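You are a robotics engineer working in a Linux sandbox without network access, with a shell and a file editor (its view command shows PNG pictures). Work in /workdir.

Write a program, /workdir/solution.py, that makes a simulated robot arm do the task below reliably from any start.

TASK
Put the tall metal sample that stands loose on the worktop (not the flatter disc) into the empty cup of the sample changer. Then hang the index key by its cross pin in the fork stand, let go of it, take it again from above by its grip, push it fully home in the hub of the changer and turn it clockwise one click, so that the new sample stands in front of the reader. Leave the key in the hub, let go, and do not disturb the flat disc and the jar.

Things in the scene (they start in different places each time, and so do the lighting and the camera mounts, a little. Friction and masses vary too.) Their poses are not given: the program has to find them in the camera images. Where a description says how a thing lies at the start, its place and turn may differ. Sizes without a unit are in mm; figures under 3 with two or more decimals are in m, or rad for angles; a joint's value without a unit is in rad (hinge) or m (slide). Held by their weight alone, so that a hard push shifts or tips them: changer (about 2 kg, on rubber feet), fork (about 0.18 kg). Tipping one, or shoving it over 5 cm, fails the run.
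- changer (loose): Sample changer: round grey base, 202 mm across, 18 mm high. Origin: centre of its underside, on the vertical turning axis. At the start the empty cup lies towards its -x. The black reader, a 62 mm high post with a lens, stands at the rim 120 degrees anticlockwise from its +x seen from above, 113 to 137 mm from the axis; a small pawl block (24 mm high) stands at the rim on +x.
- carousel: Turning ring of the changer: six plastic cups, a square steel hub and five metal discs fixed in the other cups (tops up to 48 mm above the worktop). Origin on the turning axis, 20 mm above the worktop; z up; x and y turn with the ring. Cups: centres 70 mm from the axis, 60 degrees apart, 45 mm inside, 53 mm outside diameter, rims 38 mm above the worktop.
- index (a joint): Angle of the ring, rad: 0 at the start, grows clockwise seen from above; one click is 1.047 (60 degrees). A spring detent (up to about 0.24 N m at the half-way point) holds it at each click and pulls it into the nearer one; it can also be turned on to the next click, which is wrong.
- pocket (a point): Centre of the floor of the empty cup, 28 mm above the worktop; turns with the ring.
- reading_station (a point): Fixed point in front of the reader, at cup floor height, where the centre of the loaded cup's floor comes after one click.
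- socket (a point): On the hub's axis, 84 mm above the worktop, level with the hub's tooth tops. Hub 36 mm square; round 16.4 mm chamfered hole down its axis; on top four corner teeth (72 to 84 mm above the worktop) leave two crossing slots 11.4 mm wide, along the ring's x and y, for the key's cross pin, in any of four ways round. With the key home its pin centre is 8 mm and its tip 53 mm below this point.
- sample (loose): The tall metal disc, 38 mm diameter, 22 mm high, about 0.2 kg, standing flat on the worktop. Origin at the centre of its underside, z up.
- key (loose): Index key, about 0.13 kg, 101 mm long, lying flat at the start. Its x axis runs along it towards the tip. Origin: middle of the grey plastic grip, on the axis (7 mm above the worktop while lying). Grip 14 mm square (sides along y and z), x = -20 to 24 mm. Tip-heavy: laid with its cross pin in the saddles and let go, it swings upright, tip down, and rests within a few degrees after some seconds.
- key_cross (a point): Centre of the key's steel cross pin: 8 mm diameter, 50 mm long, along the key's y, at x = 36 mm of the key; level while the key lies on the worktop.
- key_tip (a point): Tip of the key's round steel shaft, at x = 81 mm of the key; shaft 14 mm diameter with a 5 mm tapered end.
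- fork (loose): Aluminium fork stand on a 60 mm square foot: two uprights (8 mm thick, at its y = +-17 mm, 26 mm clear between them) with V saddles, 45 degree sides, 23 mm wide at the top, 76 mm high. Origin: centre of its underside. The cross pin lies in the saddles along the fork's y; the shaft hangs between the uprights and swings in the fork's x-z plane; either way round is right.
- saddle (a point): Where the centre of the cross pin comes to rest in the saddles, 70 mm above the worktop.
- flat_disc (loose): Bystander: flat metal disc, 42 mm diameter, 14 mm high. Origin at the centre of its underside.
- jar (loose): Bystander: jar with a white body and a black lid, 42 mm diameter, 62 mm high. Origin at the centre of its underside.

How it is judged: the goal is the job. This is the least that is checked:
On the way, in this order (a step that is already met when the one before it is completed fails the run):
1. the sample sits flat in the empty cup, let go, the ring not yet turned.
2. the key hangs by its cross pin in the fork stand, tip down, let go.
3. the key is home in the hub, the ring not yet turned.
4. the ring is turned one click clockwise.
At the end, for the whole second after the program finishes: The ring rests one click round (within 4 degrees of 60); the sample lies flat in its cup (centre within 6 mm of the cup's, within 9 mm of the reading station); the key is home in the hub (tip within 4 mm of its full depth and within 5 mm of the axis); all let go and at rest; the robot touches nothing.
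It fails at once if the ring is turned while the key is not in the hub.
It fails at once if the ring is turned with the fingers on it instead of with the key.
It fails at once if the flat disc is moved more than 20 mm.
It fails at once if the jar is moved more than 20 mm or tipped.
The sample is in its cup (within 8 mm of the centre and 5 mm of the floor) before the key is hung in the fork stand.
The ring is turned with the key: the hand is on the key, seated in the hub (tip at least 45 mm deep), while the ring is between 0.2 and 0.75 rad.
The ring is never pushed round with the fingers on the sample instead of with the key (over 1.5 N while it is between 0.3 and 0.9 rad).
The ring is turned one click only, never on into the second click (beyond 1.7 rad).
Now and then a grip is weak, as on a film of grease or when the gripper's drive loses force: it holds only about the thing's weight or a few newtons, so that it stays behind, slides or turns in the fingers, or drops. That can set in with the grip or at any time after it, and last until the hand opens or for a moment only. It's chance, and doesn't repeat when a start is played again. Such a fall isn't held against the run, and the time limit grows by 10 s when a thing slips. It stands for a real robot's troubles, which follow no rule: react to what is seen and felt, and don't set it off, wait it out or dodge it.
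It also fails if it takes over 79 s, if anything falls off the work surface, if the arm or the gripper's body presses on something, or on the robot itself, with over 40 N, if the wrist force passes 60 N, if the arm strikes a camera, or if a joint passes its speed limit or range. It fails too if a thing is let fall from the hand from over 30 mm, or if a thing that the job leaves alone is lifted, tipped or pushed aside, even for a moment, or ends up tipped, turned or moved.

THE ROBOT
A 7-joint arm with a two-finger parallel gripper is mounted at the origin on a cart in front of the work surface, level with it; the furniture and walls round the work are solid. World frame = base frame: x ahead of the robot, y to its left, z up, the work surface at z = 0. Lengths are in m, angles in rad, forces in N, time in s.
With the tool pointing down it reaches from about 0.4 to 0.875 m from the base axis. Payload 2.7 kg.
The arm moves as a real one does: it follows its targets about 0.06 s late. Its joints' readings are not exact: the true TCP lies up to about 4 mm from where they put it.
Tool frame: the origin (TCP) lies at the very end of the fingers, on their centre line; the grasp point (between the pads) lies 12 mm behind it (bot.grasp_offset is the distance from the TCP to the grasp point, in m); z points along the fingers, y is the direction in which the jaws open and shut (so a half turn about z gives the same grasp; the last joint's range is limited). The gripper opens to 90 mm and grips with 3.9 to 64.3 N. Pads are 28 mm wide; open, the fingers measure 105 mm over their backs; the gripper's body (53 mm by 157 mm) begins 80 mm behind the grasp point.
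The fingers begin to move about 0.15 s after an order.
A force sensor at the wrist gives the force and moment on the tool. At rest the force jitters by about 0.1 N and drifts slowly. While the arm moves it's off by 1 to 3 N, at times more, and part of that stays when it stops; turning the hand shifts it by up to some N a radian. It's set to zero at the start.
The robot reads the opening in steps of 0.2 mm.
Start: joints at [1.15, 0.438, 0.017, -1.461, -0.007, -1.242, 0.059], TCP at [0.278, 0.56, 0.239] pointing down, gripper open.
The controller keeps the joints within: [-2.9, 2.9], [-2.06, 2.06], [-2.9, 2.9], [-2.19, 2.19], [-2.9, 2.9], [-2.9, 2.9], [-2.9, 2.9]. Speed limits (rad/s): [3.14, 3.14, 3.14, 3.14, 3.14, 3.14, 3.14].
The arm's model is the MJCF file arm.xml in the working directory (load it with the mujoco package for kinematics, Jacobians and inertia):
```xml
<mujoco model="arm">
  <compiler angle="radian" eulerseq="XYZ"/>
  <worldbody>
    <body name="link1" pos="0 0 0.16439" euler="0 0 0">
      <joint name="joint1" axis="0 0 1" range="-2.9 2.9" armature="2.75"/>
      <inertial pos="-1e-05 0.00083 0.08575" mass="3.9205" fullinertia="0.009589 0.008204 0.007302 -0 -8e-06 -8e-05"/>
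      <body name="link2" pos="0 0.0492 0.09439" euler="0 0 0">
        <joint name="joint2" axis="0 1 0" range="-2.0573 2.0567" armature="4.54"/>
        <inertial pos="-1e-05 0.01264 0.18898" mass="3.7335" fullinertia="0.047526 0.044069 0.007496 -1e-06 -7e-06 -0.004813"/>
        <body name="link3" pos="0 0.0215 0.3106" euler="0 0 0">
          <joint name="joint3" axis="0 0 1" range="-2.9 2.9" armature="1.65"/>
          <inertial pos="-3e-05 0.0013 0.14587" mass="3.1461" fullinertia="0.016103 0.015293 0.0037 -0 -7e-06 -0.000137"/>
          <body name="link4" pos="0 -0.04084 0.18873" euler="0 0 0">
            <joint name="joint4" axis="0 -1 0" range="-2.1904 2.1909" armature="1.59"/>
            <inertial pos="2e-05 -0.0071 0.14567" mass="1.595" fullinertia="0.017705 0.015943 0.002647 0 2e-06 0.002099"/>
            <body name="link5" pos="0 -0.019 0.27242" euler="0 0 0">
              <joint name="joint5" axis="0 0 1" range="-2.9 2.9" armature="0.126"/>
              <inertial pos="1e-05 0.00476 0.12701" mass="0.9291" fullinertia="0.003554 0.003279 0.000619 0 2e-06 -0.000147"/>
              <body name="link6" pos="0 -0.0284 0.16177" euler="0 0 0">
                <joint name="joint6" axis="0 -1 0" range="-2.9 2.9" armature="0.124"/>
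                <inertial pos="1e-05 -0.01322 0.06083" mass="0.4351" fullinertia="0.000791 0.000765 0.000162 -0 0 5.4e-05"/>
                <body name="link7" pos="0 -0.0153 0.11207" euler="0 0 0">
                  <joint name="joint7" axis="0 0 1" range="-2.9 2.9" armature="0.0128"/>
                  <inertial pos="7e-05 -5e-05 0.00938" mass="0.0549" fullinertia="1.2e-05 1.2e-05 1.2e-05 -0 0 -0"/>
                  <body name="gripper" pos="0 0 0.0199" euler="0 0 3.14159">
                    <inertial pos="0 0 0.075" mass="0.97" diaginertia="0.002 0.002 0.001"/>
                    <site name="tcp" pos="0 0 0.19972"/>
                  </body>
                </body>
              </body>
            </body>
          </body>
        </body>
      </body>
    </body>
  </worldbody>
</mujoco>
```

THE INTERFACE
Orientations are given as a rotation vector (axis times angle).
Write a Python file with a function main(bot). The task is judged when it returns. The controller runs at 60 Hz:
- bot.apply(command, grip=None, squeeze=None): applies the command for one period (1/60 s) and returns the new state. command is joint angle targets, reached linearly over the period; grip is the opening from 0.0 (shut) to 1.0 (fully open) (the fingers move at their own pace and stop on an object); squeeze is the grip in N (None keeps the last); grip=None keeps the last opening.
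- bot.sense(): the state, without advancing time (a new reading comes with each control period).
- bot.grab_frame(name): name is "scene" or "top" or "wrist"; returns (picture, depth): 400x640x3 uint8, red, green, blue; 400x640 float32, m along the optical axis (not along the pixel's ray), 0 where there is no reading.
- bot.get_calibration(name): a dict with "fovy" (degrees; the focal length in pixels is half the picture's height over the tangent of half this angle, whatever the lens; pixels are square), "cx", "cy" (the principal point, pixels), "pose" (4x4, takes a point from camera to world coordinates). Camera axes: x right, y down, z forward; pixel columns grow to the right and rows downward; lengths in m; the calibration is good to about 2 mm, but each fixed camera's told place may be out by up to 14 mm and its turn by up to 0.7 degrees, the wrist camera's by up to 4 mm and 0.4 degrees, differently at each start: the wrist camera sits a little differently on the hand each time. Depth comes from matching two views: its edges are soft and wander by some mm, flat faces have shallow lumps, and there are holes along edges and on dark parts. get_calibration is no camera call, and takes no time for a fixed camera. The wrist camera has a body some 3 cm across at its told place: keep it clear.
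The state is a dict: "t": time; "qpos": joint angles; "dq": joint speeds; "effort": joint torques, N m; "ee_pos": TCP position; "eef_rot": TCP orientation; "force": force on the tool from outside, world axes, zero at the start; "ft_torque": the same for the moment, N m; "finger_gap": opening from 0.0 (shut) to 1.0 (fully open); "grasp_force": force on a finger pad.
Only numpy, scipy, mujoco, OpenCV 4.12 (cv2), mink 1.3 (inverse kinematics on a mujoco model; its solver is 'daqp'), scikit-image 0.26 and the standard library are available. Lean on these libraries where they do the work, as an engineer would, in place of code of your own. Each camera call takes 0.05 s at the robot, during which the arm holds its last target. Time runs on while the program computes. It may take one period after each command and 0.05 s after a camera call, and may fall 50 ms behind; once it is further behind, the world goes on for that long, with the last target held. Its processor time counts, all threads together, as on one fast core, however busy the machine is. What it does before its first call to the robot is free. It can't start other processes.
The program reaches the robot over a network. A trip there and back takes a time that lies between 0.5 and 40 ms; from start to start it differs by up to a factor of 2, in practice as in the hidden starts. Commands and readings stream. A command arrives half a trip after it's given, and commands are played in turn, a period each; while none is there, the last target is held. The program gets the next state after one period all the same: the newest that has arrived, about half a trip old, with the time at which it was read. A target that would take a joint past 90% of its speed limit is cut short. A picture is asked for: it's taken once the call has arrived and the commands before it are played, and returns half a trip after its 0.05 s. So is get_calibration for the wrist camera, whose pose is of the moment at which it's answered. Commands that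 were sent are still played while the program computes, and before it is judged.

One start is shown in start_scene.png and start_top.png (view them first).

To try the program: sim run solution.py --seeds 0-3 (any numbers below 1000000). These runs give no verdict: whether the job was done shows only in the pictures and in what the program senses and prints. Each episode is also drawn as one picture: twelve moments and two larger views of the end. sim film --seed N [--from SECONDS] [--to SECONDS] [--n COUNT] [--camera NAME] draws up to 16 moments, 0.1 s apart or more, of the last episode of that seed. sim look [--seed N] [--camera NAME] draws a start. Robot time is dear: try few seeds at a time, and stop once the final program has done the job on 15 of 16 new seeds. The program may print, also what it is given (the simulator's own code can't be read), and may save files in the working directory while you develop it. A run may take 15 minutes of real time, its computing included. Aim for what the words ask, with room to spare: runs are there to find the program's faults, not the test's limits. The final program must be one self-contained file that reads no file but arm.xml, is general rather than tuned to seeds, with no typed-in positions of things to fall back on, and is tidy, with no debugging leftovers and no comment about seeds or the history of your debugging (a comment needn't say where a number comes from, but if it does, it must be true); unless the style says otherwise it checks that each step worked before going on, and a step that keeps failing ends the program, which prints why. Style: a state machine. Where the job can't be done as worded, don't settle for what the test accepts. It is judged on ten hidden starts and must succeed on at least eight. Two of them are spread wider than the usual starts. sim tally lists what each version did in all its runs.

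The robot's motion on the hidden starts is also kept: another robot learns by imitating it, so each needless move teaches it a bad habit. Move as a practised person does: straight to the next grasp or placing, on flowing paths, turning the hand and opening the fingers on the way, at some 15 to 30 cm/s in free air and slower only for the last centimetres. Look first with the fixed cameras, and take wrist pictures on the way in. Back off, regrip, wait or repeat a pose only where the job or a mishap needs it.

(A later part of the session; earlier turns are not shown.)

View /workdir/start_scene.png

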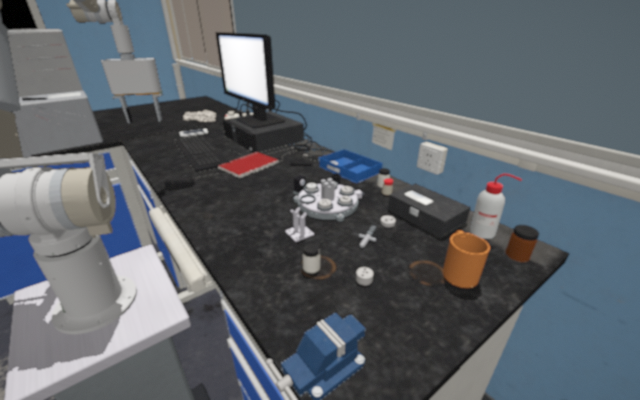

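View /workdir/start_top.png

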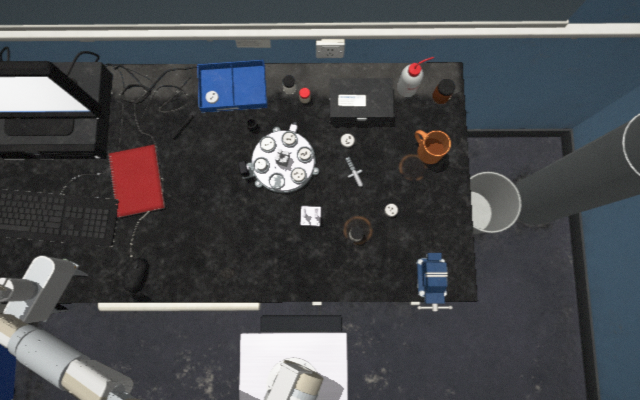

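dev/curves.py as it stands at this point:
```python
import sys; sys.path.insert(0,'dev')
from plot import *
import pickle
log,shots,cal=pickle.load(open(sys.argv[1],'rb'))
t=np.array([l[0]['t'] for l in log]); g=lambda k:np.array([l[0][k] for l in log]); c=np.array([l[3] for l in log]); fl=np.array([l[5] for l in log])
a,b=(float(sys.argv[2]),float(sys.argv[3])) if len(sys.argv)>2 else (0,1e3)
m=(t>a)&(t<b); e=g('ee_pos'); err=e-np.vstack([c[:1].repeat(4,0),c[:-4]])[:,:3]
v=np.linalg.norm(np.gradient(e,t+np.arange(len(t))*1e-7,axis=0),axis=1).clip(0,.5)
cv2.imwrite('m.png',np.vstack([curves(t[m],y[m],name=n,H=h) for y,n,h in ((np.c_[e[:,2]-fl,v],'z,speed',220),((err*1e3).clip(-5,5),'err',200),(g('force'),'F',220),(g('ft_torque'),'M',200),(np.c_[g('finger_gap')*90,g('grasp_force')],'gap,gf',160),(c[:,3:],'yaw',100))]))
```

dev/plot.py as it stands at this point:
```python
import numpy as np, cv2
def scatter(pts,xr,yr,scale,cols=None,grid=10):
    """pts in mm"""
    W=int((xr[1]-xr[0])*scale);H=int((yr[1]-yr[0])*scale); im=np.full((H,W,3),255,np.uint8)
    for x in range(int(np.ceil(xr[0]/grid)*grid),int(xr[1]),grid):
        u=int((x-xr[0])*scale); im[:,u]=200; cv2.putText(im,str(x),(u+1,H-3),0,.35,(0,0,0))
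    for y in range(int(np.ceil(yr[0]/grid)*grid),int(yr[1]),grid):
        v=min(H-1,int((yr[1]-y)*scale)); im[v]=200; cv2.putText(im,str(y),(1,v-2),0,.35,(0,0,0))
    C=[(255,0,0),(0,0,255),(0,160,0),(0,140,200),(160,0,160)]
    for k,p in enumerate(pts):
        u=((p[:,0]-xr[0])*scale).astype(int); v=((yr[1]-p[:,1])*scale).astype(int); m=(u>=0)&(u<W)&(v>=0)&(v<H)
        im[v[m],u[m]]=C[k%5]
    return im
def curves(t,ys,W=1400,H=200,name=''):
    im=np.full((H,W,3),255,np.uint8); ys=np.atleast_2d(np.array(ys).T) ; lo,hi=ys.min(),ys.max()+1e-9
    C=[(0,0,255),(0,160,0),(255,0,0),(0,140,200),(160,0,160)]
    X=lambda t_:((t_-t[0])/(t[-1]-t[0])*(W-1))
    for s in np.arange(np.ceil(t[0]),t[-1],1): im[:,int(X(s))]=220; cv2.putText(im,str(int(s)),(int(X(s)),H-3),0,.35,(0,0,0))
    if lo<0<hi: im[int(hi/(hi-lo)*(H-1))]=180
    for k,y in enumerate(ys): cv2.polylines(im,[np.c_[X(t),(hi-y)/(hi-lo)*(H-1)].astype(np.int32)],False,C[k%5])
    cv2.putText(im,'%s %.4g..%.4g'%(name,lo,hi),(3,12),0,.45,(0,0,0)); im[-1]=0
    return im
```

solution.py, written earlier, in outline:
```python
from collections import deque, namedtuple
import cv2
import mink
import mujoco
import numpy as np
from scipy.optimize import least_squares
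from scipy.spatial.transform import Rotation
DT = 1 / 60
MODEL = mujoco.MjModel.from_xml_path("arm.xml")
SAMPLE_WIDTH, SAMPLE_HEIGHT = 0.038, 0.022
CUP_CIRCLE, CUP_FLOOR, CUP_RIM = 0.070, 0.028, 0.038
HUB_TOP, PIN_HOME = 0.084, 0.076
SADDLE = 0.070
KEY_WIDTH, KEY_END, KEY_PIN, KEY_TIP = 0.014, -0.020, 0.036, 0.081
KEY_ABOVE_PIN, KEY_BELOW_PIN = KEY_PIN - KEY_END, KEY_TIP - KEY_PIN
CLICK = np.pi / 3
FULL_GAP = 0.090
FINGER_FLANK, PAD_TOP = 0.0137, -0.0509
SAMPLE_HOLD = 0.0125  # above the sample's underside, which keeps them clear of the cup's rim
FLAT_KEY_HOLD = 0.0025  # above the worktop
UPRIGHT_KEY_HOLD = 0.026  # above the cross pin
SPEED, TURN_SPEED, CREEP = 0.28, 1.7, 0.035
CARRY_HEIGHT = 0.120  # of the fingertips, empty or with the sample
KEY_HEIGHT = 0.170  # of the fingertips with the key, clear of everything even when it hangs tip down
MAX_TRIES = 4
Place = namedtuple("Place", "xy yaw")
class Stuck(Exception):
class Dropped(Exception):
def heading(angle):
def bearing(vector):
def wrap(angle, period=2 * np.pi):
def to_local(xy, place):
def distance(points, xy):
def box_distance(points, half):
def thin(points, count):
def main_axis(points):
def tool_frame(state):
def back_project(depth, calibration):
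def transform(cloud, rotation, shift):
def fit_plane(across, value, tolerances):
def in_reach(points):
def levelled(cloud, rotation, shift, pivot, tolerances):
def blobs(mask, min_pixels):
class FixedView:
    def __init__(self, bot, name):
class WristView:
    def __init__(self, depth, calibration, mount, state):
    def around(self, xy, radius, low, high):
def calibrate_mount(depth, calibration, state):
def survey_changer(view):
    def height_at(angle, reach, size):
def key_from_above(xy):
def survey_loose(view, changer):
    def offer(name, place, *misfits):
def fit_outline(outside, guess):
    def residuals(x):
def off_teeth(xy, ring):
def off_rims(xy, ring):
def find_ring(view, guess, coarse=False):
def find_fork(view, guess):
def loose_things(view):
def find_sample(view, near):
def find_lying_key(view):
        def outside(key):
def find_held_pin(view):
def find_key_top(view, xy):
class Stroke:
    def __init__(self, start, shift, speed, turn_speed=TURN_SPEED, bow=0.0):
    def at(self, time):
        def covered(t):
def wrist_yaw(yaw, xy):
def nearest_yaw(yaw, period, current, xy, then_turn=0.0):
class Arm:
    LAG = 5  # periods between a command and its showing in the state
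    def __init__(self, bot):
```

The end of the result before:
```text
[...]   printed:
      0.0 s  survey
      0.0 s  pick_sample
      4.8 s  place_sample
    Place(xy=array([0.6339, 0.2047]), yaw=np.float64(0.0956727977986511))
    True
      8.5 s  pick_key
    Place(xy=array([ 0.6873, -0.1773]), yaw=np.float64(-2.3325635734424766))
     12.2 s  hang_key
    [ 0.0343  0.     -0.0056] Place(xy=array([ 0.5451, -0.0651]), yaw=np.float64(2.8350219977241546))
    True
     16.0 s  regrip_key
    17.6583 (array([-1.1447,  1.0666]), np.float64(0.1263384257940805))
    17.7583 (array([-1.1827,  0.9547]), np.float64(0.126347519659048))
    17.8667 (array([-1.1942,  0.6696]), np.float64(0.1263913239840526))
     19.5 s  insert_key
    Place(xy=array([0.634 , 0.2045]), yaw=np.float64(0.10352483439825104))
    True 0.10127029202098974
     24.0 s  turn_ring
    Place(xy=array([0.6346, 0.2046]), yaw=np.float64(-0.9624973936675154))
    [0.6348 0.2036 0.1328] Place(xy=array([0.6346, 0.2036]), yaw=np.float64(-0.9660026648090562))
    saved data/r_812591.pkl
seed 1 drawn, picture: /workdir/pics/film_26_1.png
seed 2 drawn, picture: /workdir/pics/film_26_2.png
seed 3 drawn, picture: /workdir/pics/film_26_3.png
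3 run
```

```bash
cd /workdir; python dev/curves.py data/r_812718.pkl; cat > dev/inhand.py <<'E'
import sys; sys.path.insert(0,'.'); sys.path.insert(0,'dev')
from solution import *
from plot import *
import pickle
def load(f):
    log,shots,cal=pickle.load(open(f,'rb')); W=[s for s in shots if s[0]=='wrist']
    m=calibrate_mount(W[0][1][1],cal['wrist'],W[0][2])
    return [(s[3],WristView(s[1][1],cal['wrist'],m,s[2]),s) for s in W[1:]]
if __name__=='__main__':
  rows=[]
  for f in sys.argv[1:]:
    V=load(f); row=[]
    for tag,k in (('place_sample',0),('hang_key',0),('hang_key',1),('insert_key',0),('insert_key',1)):
        v=[x[1] for x in V if x[0]==tag][k]; P=v.local[v.sharp]*1e3; w=6
        row.append(np.vstack([scatter([P[abs(P[:,1])<w][:,[0,2]]*[1,-1],P[(abs(P[:,1])>15)&(abs(P[:,1])<25)][:,[0,2]]*[1,-1]],(-30,85) if tag=='hang_key' else (-30,35),(-90,45),3.4)]))
    rows.append(np.hstack(row))
  cv2.imwrite('m2.png',np.vstack(rows))
E
python dev/inhand.py data/r_*
```

View /workdir/m.png

View /workdir/m2.png

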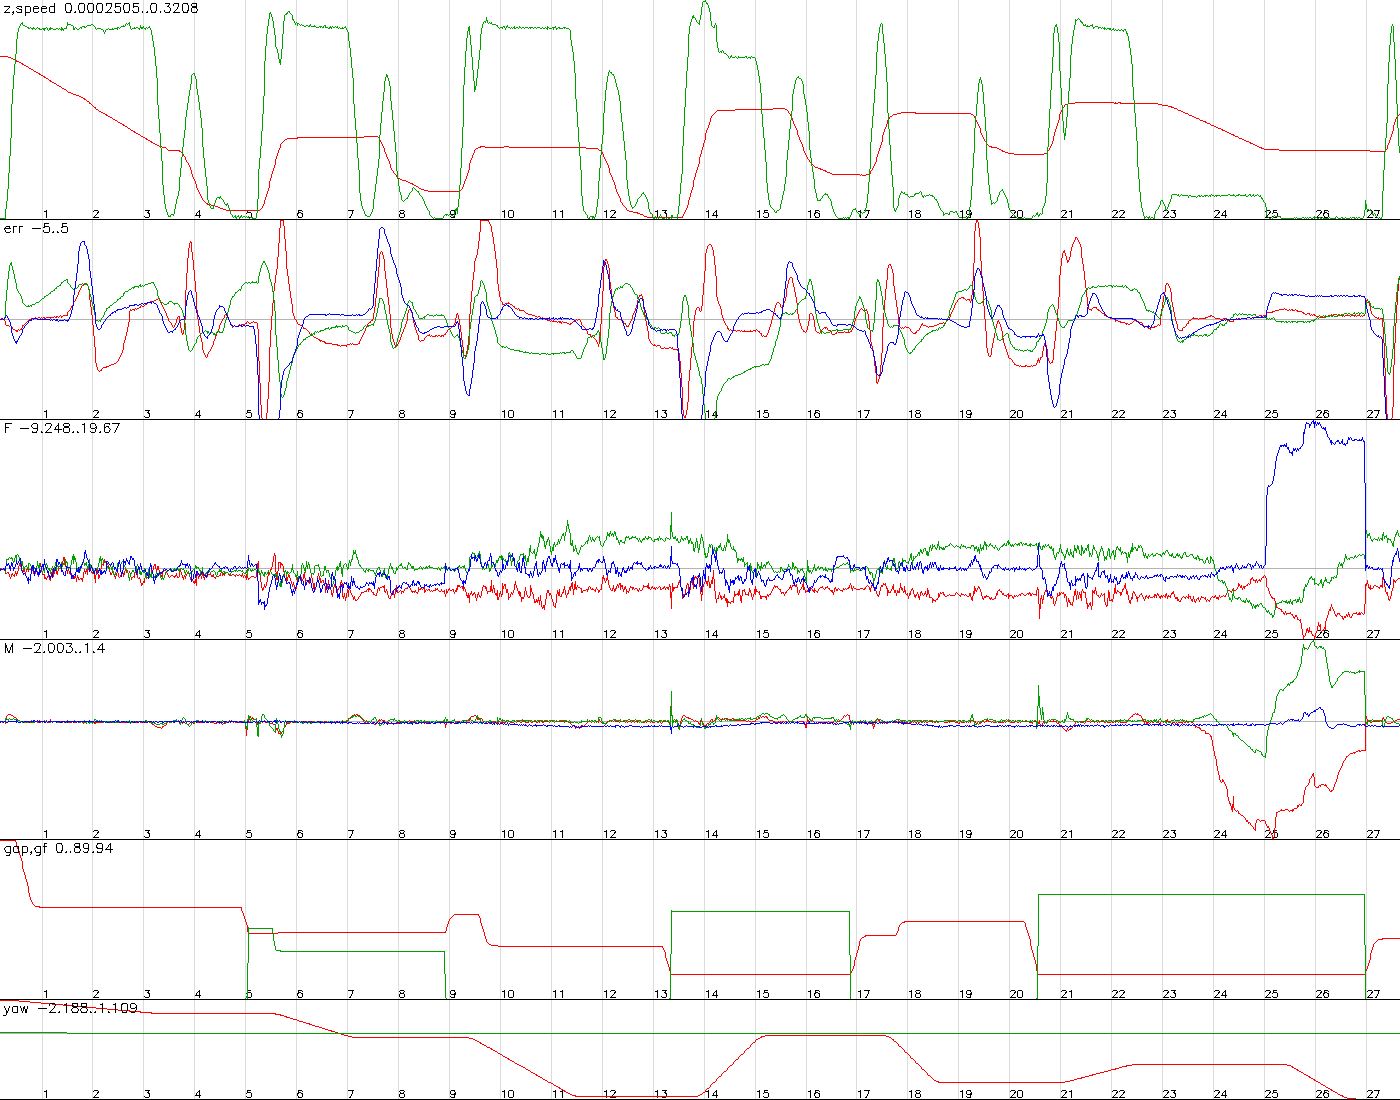

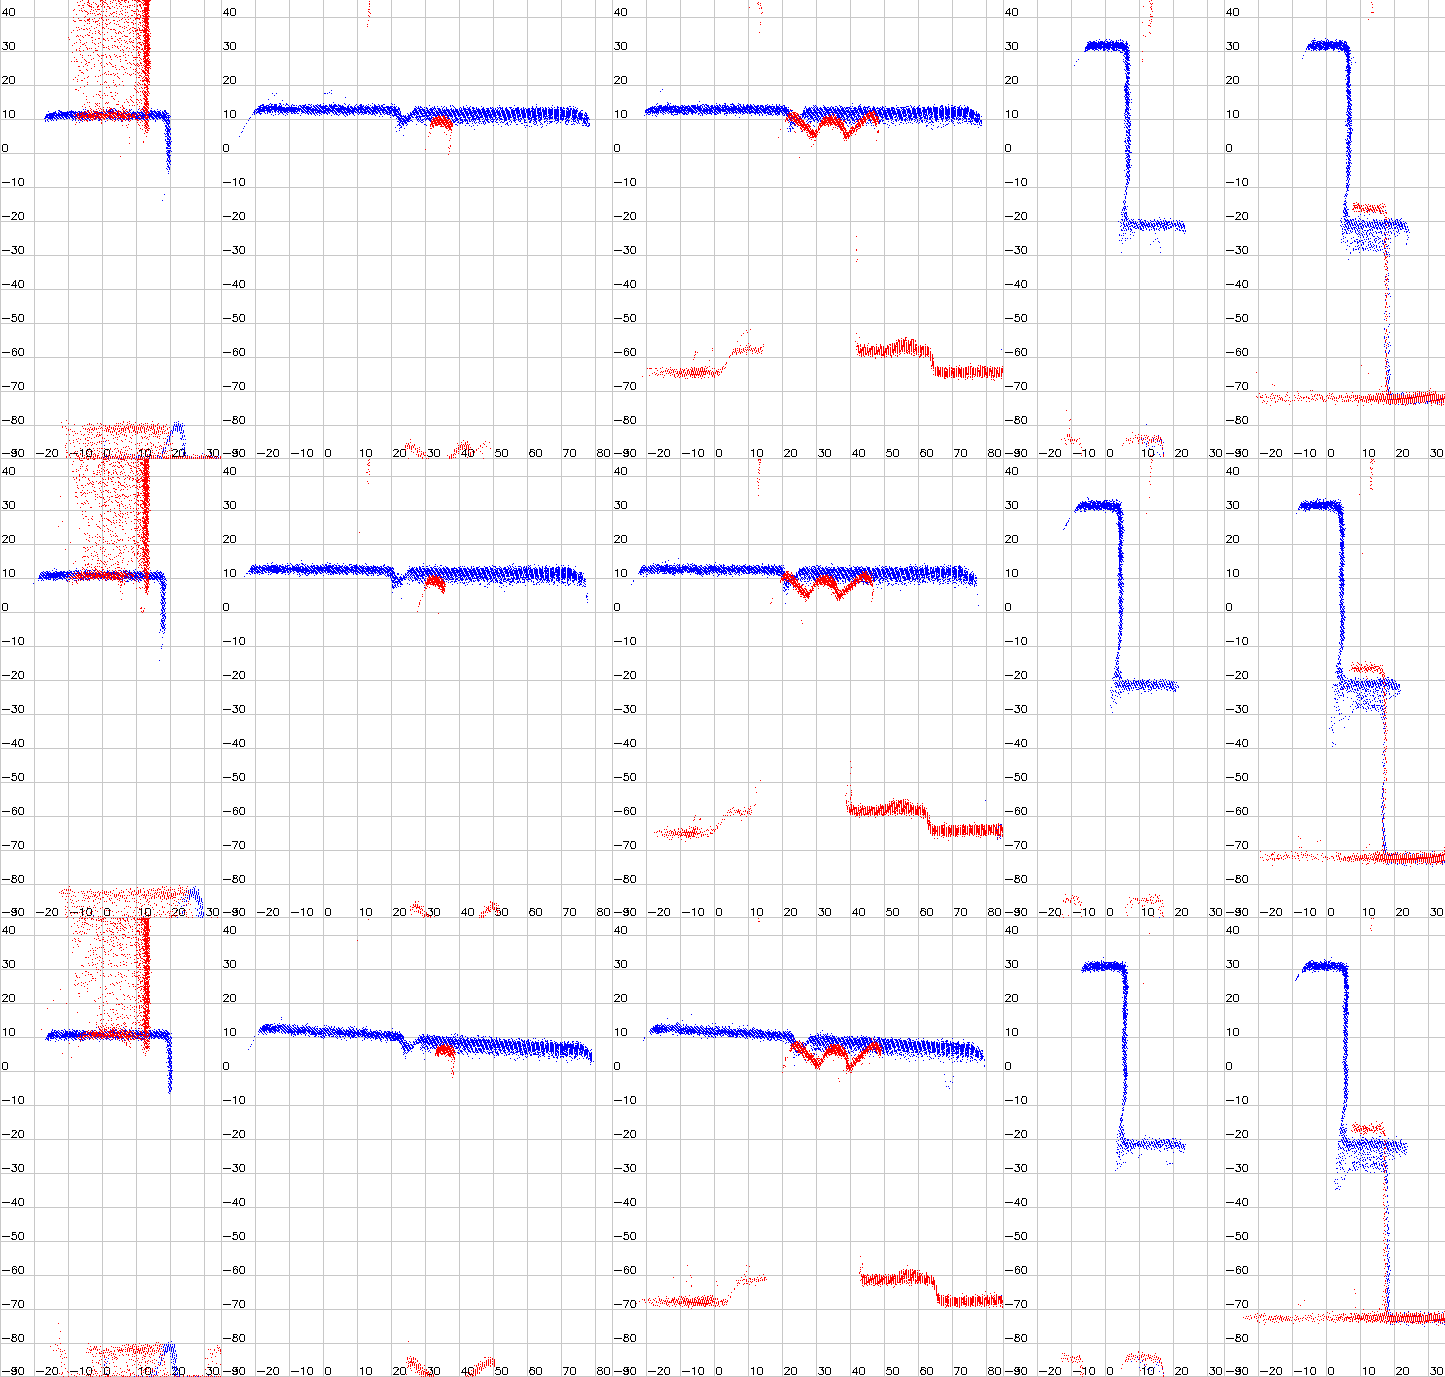

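```bash
cd /workdir; cat > dev/sysid.py <<'E'
import sys,glob,pickle; sys.path.insert(0,'.'); sys.path.insert(0,'dev')
from solution import *
from plot import *
np.set_printoptions(precision=3,suppress=True,linewidth=200)
D=mujoco.MjData(MODEL); ims=[]
for n,f in enumerate(sorted(glob.glob('data/r_*'))):
    log,shots,cal=pickle.load(open(f,'rb')); log=[l for l in log if l[0]['t']<22]
    t=np.array([l[0]['t'] for l in log]); g=lambda k:np.array([l[0][k] for l in log]); C=np.array([l[1] for l in log]); q=g('qpos'); dq=g('dq'); ef=g('effort')
    G=[];Ma=[]; acc=np.gradient(dq,axis=0)*60
    for a,b,c in zip(q,dq,acc):
        D.qpos[:]=a;D.qvel[:]=b; mujoco.mj_forward(MODEL,D); G.append(D.qfrc_bias.copy()); r=np.zeros(7); mujoco.mj_mulM(MODEL,D,r,c); Ma.append(r)
    G=np.array(G);Ma=np.array(Ma); ok=np.ones(len(t),bool)
    for i in np.nonzero(np.diff(t)>.026)[0]: ok[max(i-3,0):i+6]=False
    print(f)
    for j in (0,1,3,5,6):
        mv=ok&(abs(dq[:,j])>.02); w=np.linalg.lstsq(np.c_[np.sign(dq[:,j]),dq[:,j],np.ones(len(t))][mv],(ef-G-Ma)[mv,j],rcond=None)[0]
        best=None
        for lag in np.arange(0,4.1,.25):
            c=np.interp(np.arange(len(t))-lag,np.arange(len(t)),C[:,j]); e=c-q[:,j]
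            I=np.cumsum(e*np.gradient(t)); A=np.c_[e,dq[:,j],I,q[:,j],np.ones(len(t))]; y=(ef-G)[:,j]
            k=np.linalg.lstsq(A[ok],y[ok],rcond=None)[0]; r=(y-A@k)[ok].std()
            if best is None or r<best[0]: best=(r,lag,k)
        print(' j',j+1,'fric',w,'pid rms %.2f lag %.2f'%best[:2],best[2][:4],'F/kp mrad %.2f'%(w[0]/best[2][0]*1e3),'kd/kp %.3f'%(-best[2][1]/best[2][0]))
E
python dev/sysid.py
```

```text
data/r_812591.pkl
 j 1 fric [6.163 5.93  0.004] pid rms 3.04 lag 0.00 [1157.863  -62.385  217.706  -17.216] F/kp mrad 5.32 kd/kp 0.054
 j 2 fric [11.527 11.795 -0.404] pid rms 4.05 lag 0.00 [2091.575 -108.517 -176.988   34.809] F/kp mrad 5.51 kd/kp 0.052
 j 4 fric [4.935 5.241 0.193] pid rms 2.25 lag 0.50 [888.557 -36.358 677.709 -41.589] F/kp mrad 5.55 kd/kp 0.041
 j 6 fric [ 1.374  0.941 -0.004] pid rms 0.64 lag 1.50 [352.606  -9.611 130.499  -3.353] F/kp mrad 3.90 kd/kp 0.027
 j 7 fric [ 0.317  0.202 -0.002] pid rms 0.19 lag 1.00 [141.889  -5.688  62.145  -2.686] F/kp mrad 2.23 kd/kp 0.040
data/r_812718.pkl
 j 1 fric [ 6.144  5.928 -0.012] pid rms 3.23 lag 0.00 [1111.814  -51.684   69.109   -2.489] F/kp mrad 5.53 kd/kp 0.046
 j 2 fric [11.458 11.673 -0.441] pid rms 4.52 lag 0.00 [1961.104 -100.478 -477.013   54.557] F/kp mrad 5.84 kd/kp 0.051
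 j 4 fric [4.968 4.518 0.163] pid rms 2.24 lag 0.25 [808.579 -37.48  378.123 -24.843] F/kp mrad 6.14 kd/kp 0.046
 j 6 fric [ 1.381  0.913 -0.006] pid rms 0.59 lag 1.50 [297.078  -8.051 177.655  -6.223] F/kp mrad 4.65 kd/kp 0.027
 j 7 fric [ 0.318  0.203 -0.002] pid rms 0.20 lag 1.00 [144.748  -5.793  23.694  -1.003] F/kp mrad 2.20 kd/kp 0.040
data/r_812804.pkl
 j 1 fric [6.156 5.973 0.015] pid rms 3.58 lag 0.00 [1111.996  -55.949  282.382  -19.994] F/kp mrad 5.54 kd/kp 0.050
 j 2 fric [11.803 10.513 -0.548] pid rms 4.25 lag 0.00 [2103.551 -113.498 -546.379   72.158] F/kp mrad 5.61 kd/kp 0.054
 j 4 fric [4.832 5.561 0.168] pid rms 2.56 lag 0.00 [591.042 -18.959 136.784 -15.007] F/kp mrad 8.18 kd/kp 0.032
 j 6 fric [ 1.368  0.933 -0.009] pid rms 0.76 lag 1.50 [218.922  -3.741 -35.859   2.553] F/kp mrad 6.25 kd/kp 0.017
 j 7 fric [ 0.319  0.199 -0.001] pid rms 0.21 lag 1.25 [155.118  -5.572  45.605  -1.83 ] F/kp mrad 2.06 kd/kp 0.036
```

```bash
cd /workdir; cat > dev/sysid2.py <<'E'
import sys,glob,pickle; sys.path.insert(0,'.'); sys.path.insert(0,'dev')
from solution import *
from plot import *
from scipy.signal import lfilter
np.set_printoptions(precision=3,suppress=True,linewidth=200)
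ims=[]
for n,f in enumerate(sorted(glob.glob('data/r_*'))):
    log,shots,cal=pickle.load(open(f,'rb')); log=[l for l in log if l[0]['t']<22]
    t=np.array([l[0]['t'] for l in log]); g=lambda k:np.array([l[0][k] for l in log]); C=np.array([l[1] for l in log]); q=g('qpos')
    print(f)
    for j in (0,1,3,5):
        c=C[:,j]; v=np.gradient(c)*60; best=None
        # play (backlash-like) state of friction
        for w in (.0005,.001,.002,.004):
          s=np.zeros(len(c))
          for i in range(1,len(c)): s[i]=np.clip(s[i-1]+(c[i]-c[i-1])/w,-1,1)
          for tau in (.3,.5,.8,1.2,2):
           for t2 in (.02,.05):
            lp=lambda x,T:lfilter([DT/(T+DT)],[1,-T/(T+DT)],x)
            h=lp(s-lp(s,tau),t2); e=(c[:-3]-q[3:,j]); A=np.c_[h,v,np.gradient(v)*60][:-3]
            k=np.linalg.lstsq(A,e,rcond=None)[0]; r=(e-A@k).std()
            if best is None or r<best[0]: best=(r,w,tau,t2,k,e-A[:,1:]@k[1:],A[:,0]*k[0])
        print(' j',j+1,'rms %.2f of %.2f'%(best[0]*1e3,best[5].std()*1e3),best[1:4],best[4]*1e3)
        if n==1: ims.append(curves(t[3:],np.c_[best[5],best[6]]*1e3,name=str(j+1),H=250))
cv2.imwrite('m.png',np.vstack(ims))
E
python dev/sysid2.py
```

View /workdir/m.png

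```text
data/r_812591.pkl
 j 1 rms 1.19 of 2.48 (0.002, 1.2, 0.05) [ 3.088 15.717 -0.644]
 j 2 rms 1.11 of 3.23 (0.004, 1.2, 0.05) [ 4.088 18.597  0.101]
 j 4 rms 1.16 of 2.27 (0.002, 0.5, 0.05) [ 3.311 18.821 -0.235]
 j 6 rms 1.19 of 2.06 (0.001, 2, 0.02) [ 1.967 11.429 -0.566]
data/r_812718.pkl
 j 1 rms 1.93 of 2.95 (0.004, 0.5, 0.05) [ 5.127 11.444 -0.481]
 j 2 rms 1.56 of 3.30 (0.004, 1.2, 0.05) [ 3.704 20.101  0.042]
 j 4 rms 1.58 of 2.96 (0.002, 0.8, 0.05) [ 3.663 15.815 -0.222]
 j 6 rms 1.30 of 2.86 (0.002, 1.2, 0.02) [ 3.287  8.904 -0.662]
data/r_812804.pkl
 j 1 rms 1.41 of 2.29 (0.002, 0.5, 0.05) [ 3.249 14.855 -0.454]
 j 2 rms 1.38 of 3.59 (0.004, 1.2, 0.05) [ 4.314 18.441  0.16 ]
 j 4 rms 1.54 of 2.85 (0.002, 0.5, 0.05) [ 3.864 17.431 -0.354]
 j 6 rms 1.33 of 2.53 (0.002, 0.5, 0.05) [ 3.457  8.936 -0.736]
```

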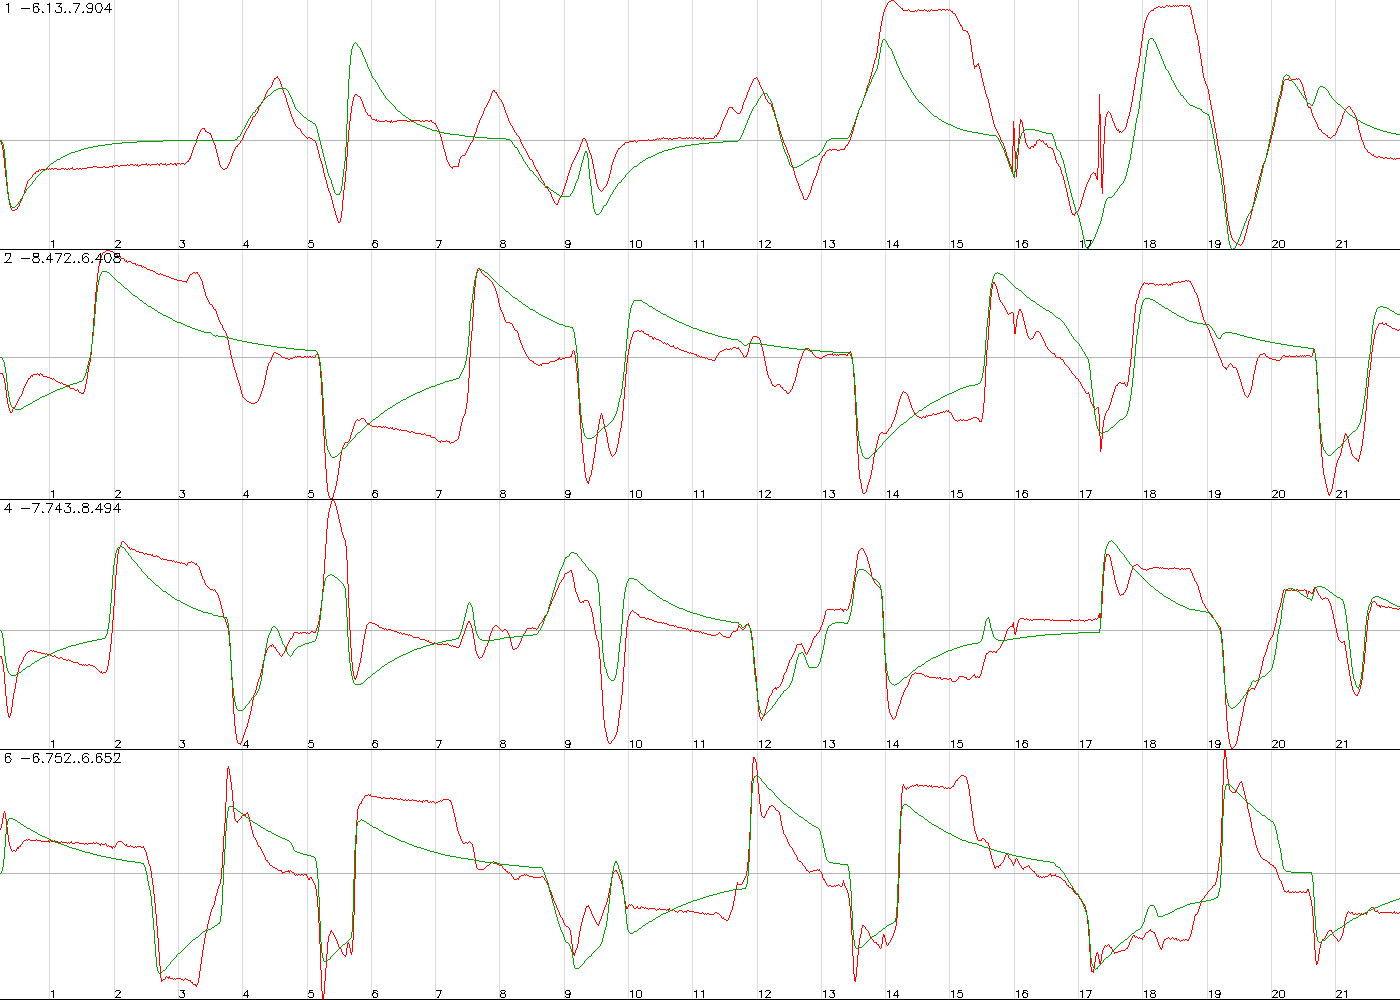

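```bash
cd /workdir; cat > dev/plant.py <<'E'
import sys,glob,pickle; sys.path.insert(0,'.'); sys.path.insert(0,'dev')
import numpy as np,cv2
from plot import *
from scipy.optimize import least_squares
np.set_printoptions(precision=3,suppress=True,linewidth=200)
def step(q,I,c,vc,p,h):
    # overdamped joint: T dq = c-q+I-d*sign
    T,d,tau,v0=p; u=c-q+I; dq=np.sign(u)*np.maximum(abs(u)-d,0)/T
    I=I+h*(c-q)/tau*(1/(1+(vc/v0)**4)); return q+h*dq,I
if __name__=='__main__':
  data=[]
  for f in sorted(glob.glob('data/r_*')):
    log,shots,cal=pickle.load(open(f,'rb')); log=[l for l in log if l[0]['t']<22]
    t=np.array([l[0]['t'] for l in log]); C=np.array([l[1] for l in log]); q=np.array([l[0]['qpos'] for l in log])
    tt=np.arange(0,21.9,1/120); tc=np.r_[t[1:]-1/60,t[-1]]
    data.append((np.array([np.interp(tt,t,C[:,j]) for j in range(7)]).T,np.array([np.interp(tt,t,q[:,j]) for j in range(7)]).T))
  J=[0,1,3,5]; C=np.hstack([d[0][:,J] for d in data]); Q=np.hstack([d[1][:,J] for d in data])
  def run(x,mode):
    p=[np.tile(np.exp(x[4*i:4*i+4]),3) for i in range(4)]; lag=np.repeat(x[16:],4)
    Cc=np.array([np.interp(tt-lag[k],tt,C[:,k]) for k in range(12)]).T; V=abs(np.gradient(Cc,axis=0))*120
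    if mode: V=np.repeat(V.reshape(-1,3,4).max(2),4,1)
    q=Q[0].copy();I=np.zeros(12);o=[]
    for c,v in zip(Cc,V): q,I=step(q,I,c,v,p,1/120); o.append(q)
    return np.array(o)-Q,Cc
  for mode in (0,1):
    x0=np.r_[np.log([.05]*4+[.004]*4+[.5]*4+[.06]*4),[.02]*3]
    r=least_squares(lambda x:run(x,mode)[0][::4].ravel()*1e3,x0,x_scale=[1]*16+[.02]*3,max_nfev=15,diff_step=1e-3); e,Cc=run(r.x,mode)
    print(mode,np.exp(r.x[:16]).reshape(4,4)*[[1],[1e3],[1],[1]],r.x[16:],e.std(0)*1e3)
E
python dev/plant.py
```

```text
0 [[0.005 0.011 0.01  0.005]
 [3.162 3.922 2.879 1.99 ]
 [0.27  0.991 0.255 0.944]
 [0.008 0.185 0.037 0.076]] [0.064 0.063 0.064] [1.082 1.027 1.113 1.301 1.457 1.512 1.341 1.602 1.328 1.404 1.183 1.694]
1 [[0.007 0.011 0.011 0.004]
 [2.432 4.153 3.244 3.506]
 [0.315 0.402 0.251 0.234]
 [0.039 0.24  0.153 0.199]] [0.065 0.063 0.064] [1.119 0.894 1.125 0.999 1.55  1.199 1.436 1.229 1.281 0.923 0.973 0.827]
/workdir/dev/plant.py:8: RuntimeWarning: overflow encountered in divide
  T,d,tau,v0=p; u=c-q+I; dq=np.sign(u)*np.maximum(abs(u)-d,0)/T
/workdir/dev/plant.py:9: RuntimeWarning: invalid value encountered in add
  I=I+h*(c-q)/tau*(1/(1+(vc/v0)**4)); return q+h*dq,I
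/workdir/dev/plant.py:27: RuntimeWarning: overflow encountered in multiply
  r=least_squares(lambda x:run(x,mode)[0][::4].ravel()*1e3,x0,x_scale=[1]*16+[.02]*3,max_nfev=15,diff_step=1e-3); e,Cc=run(r.x,mode)
```

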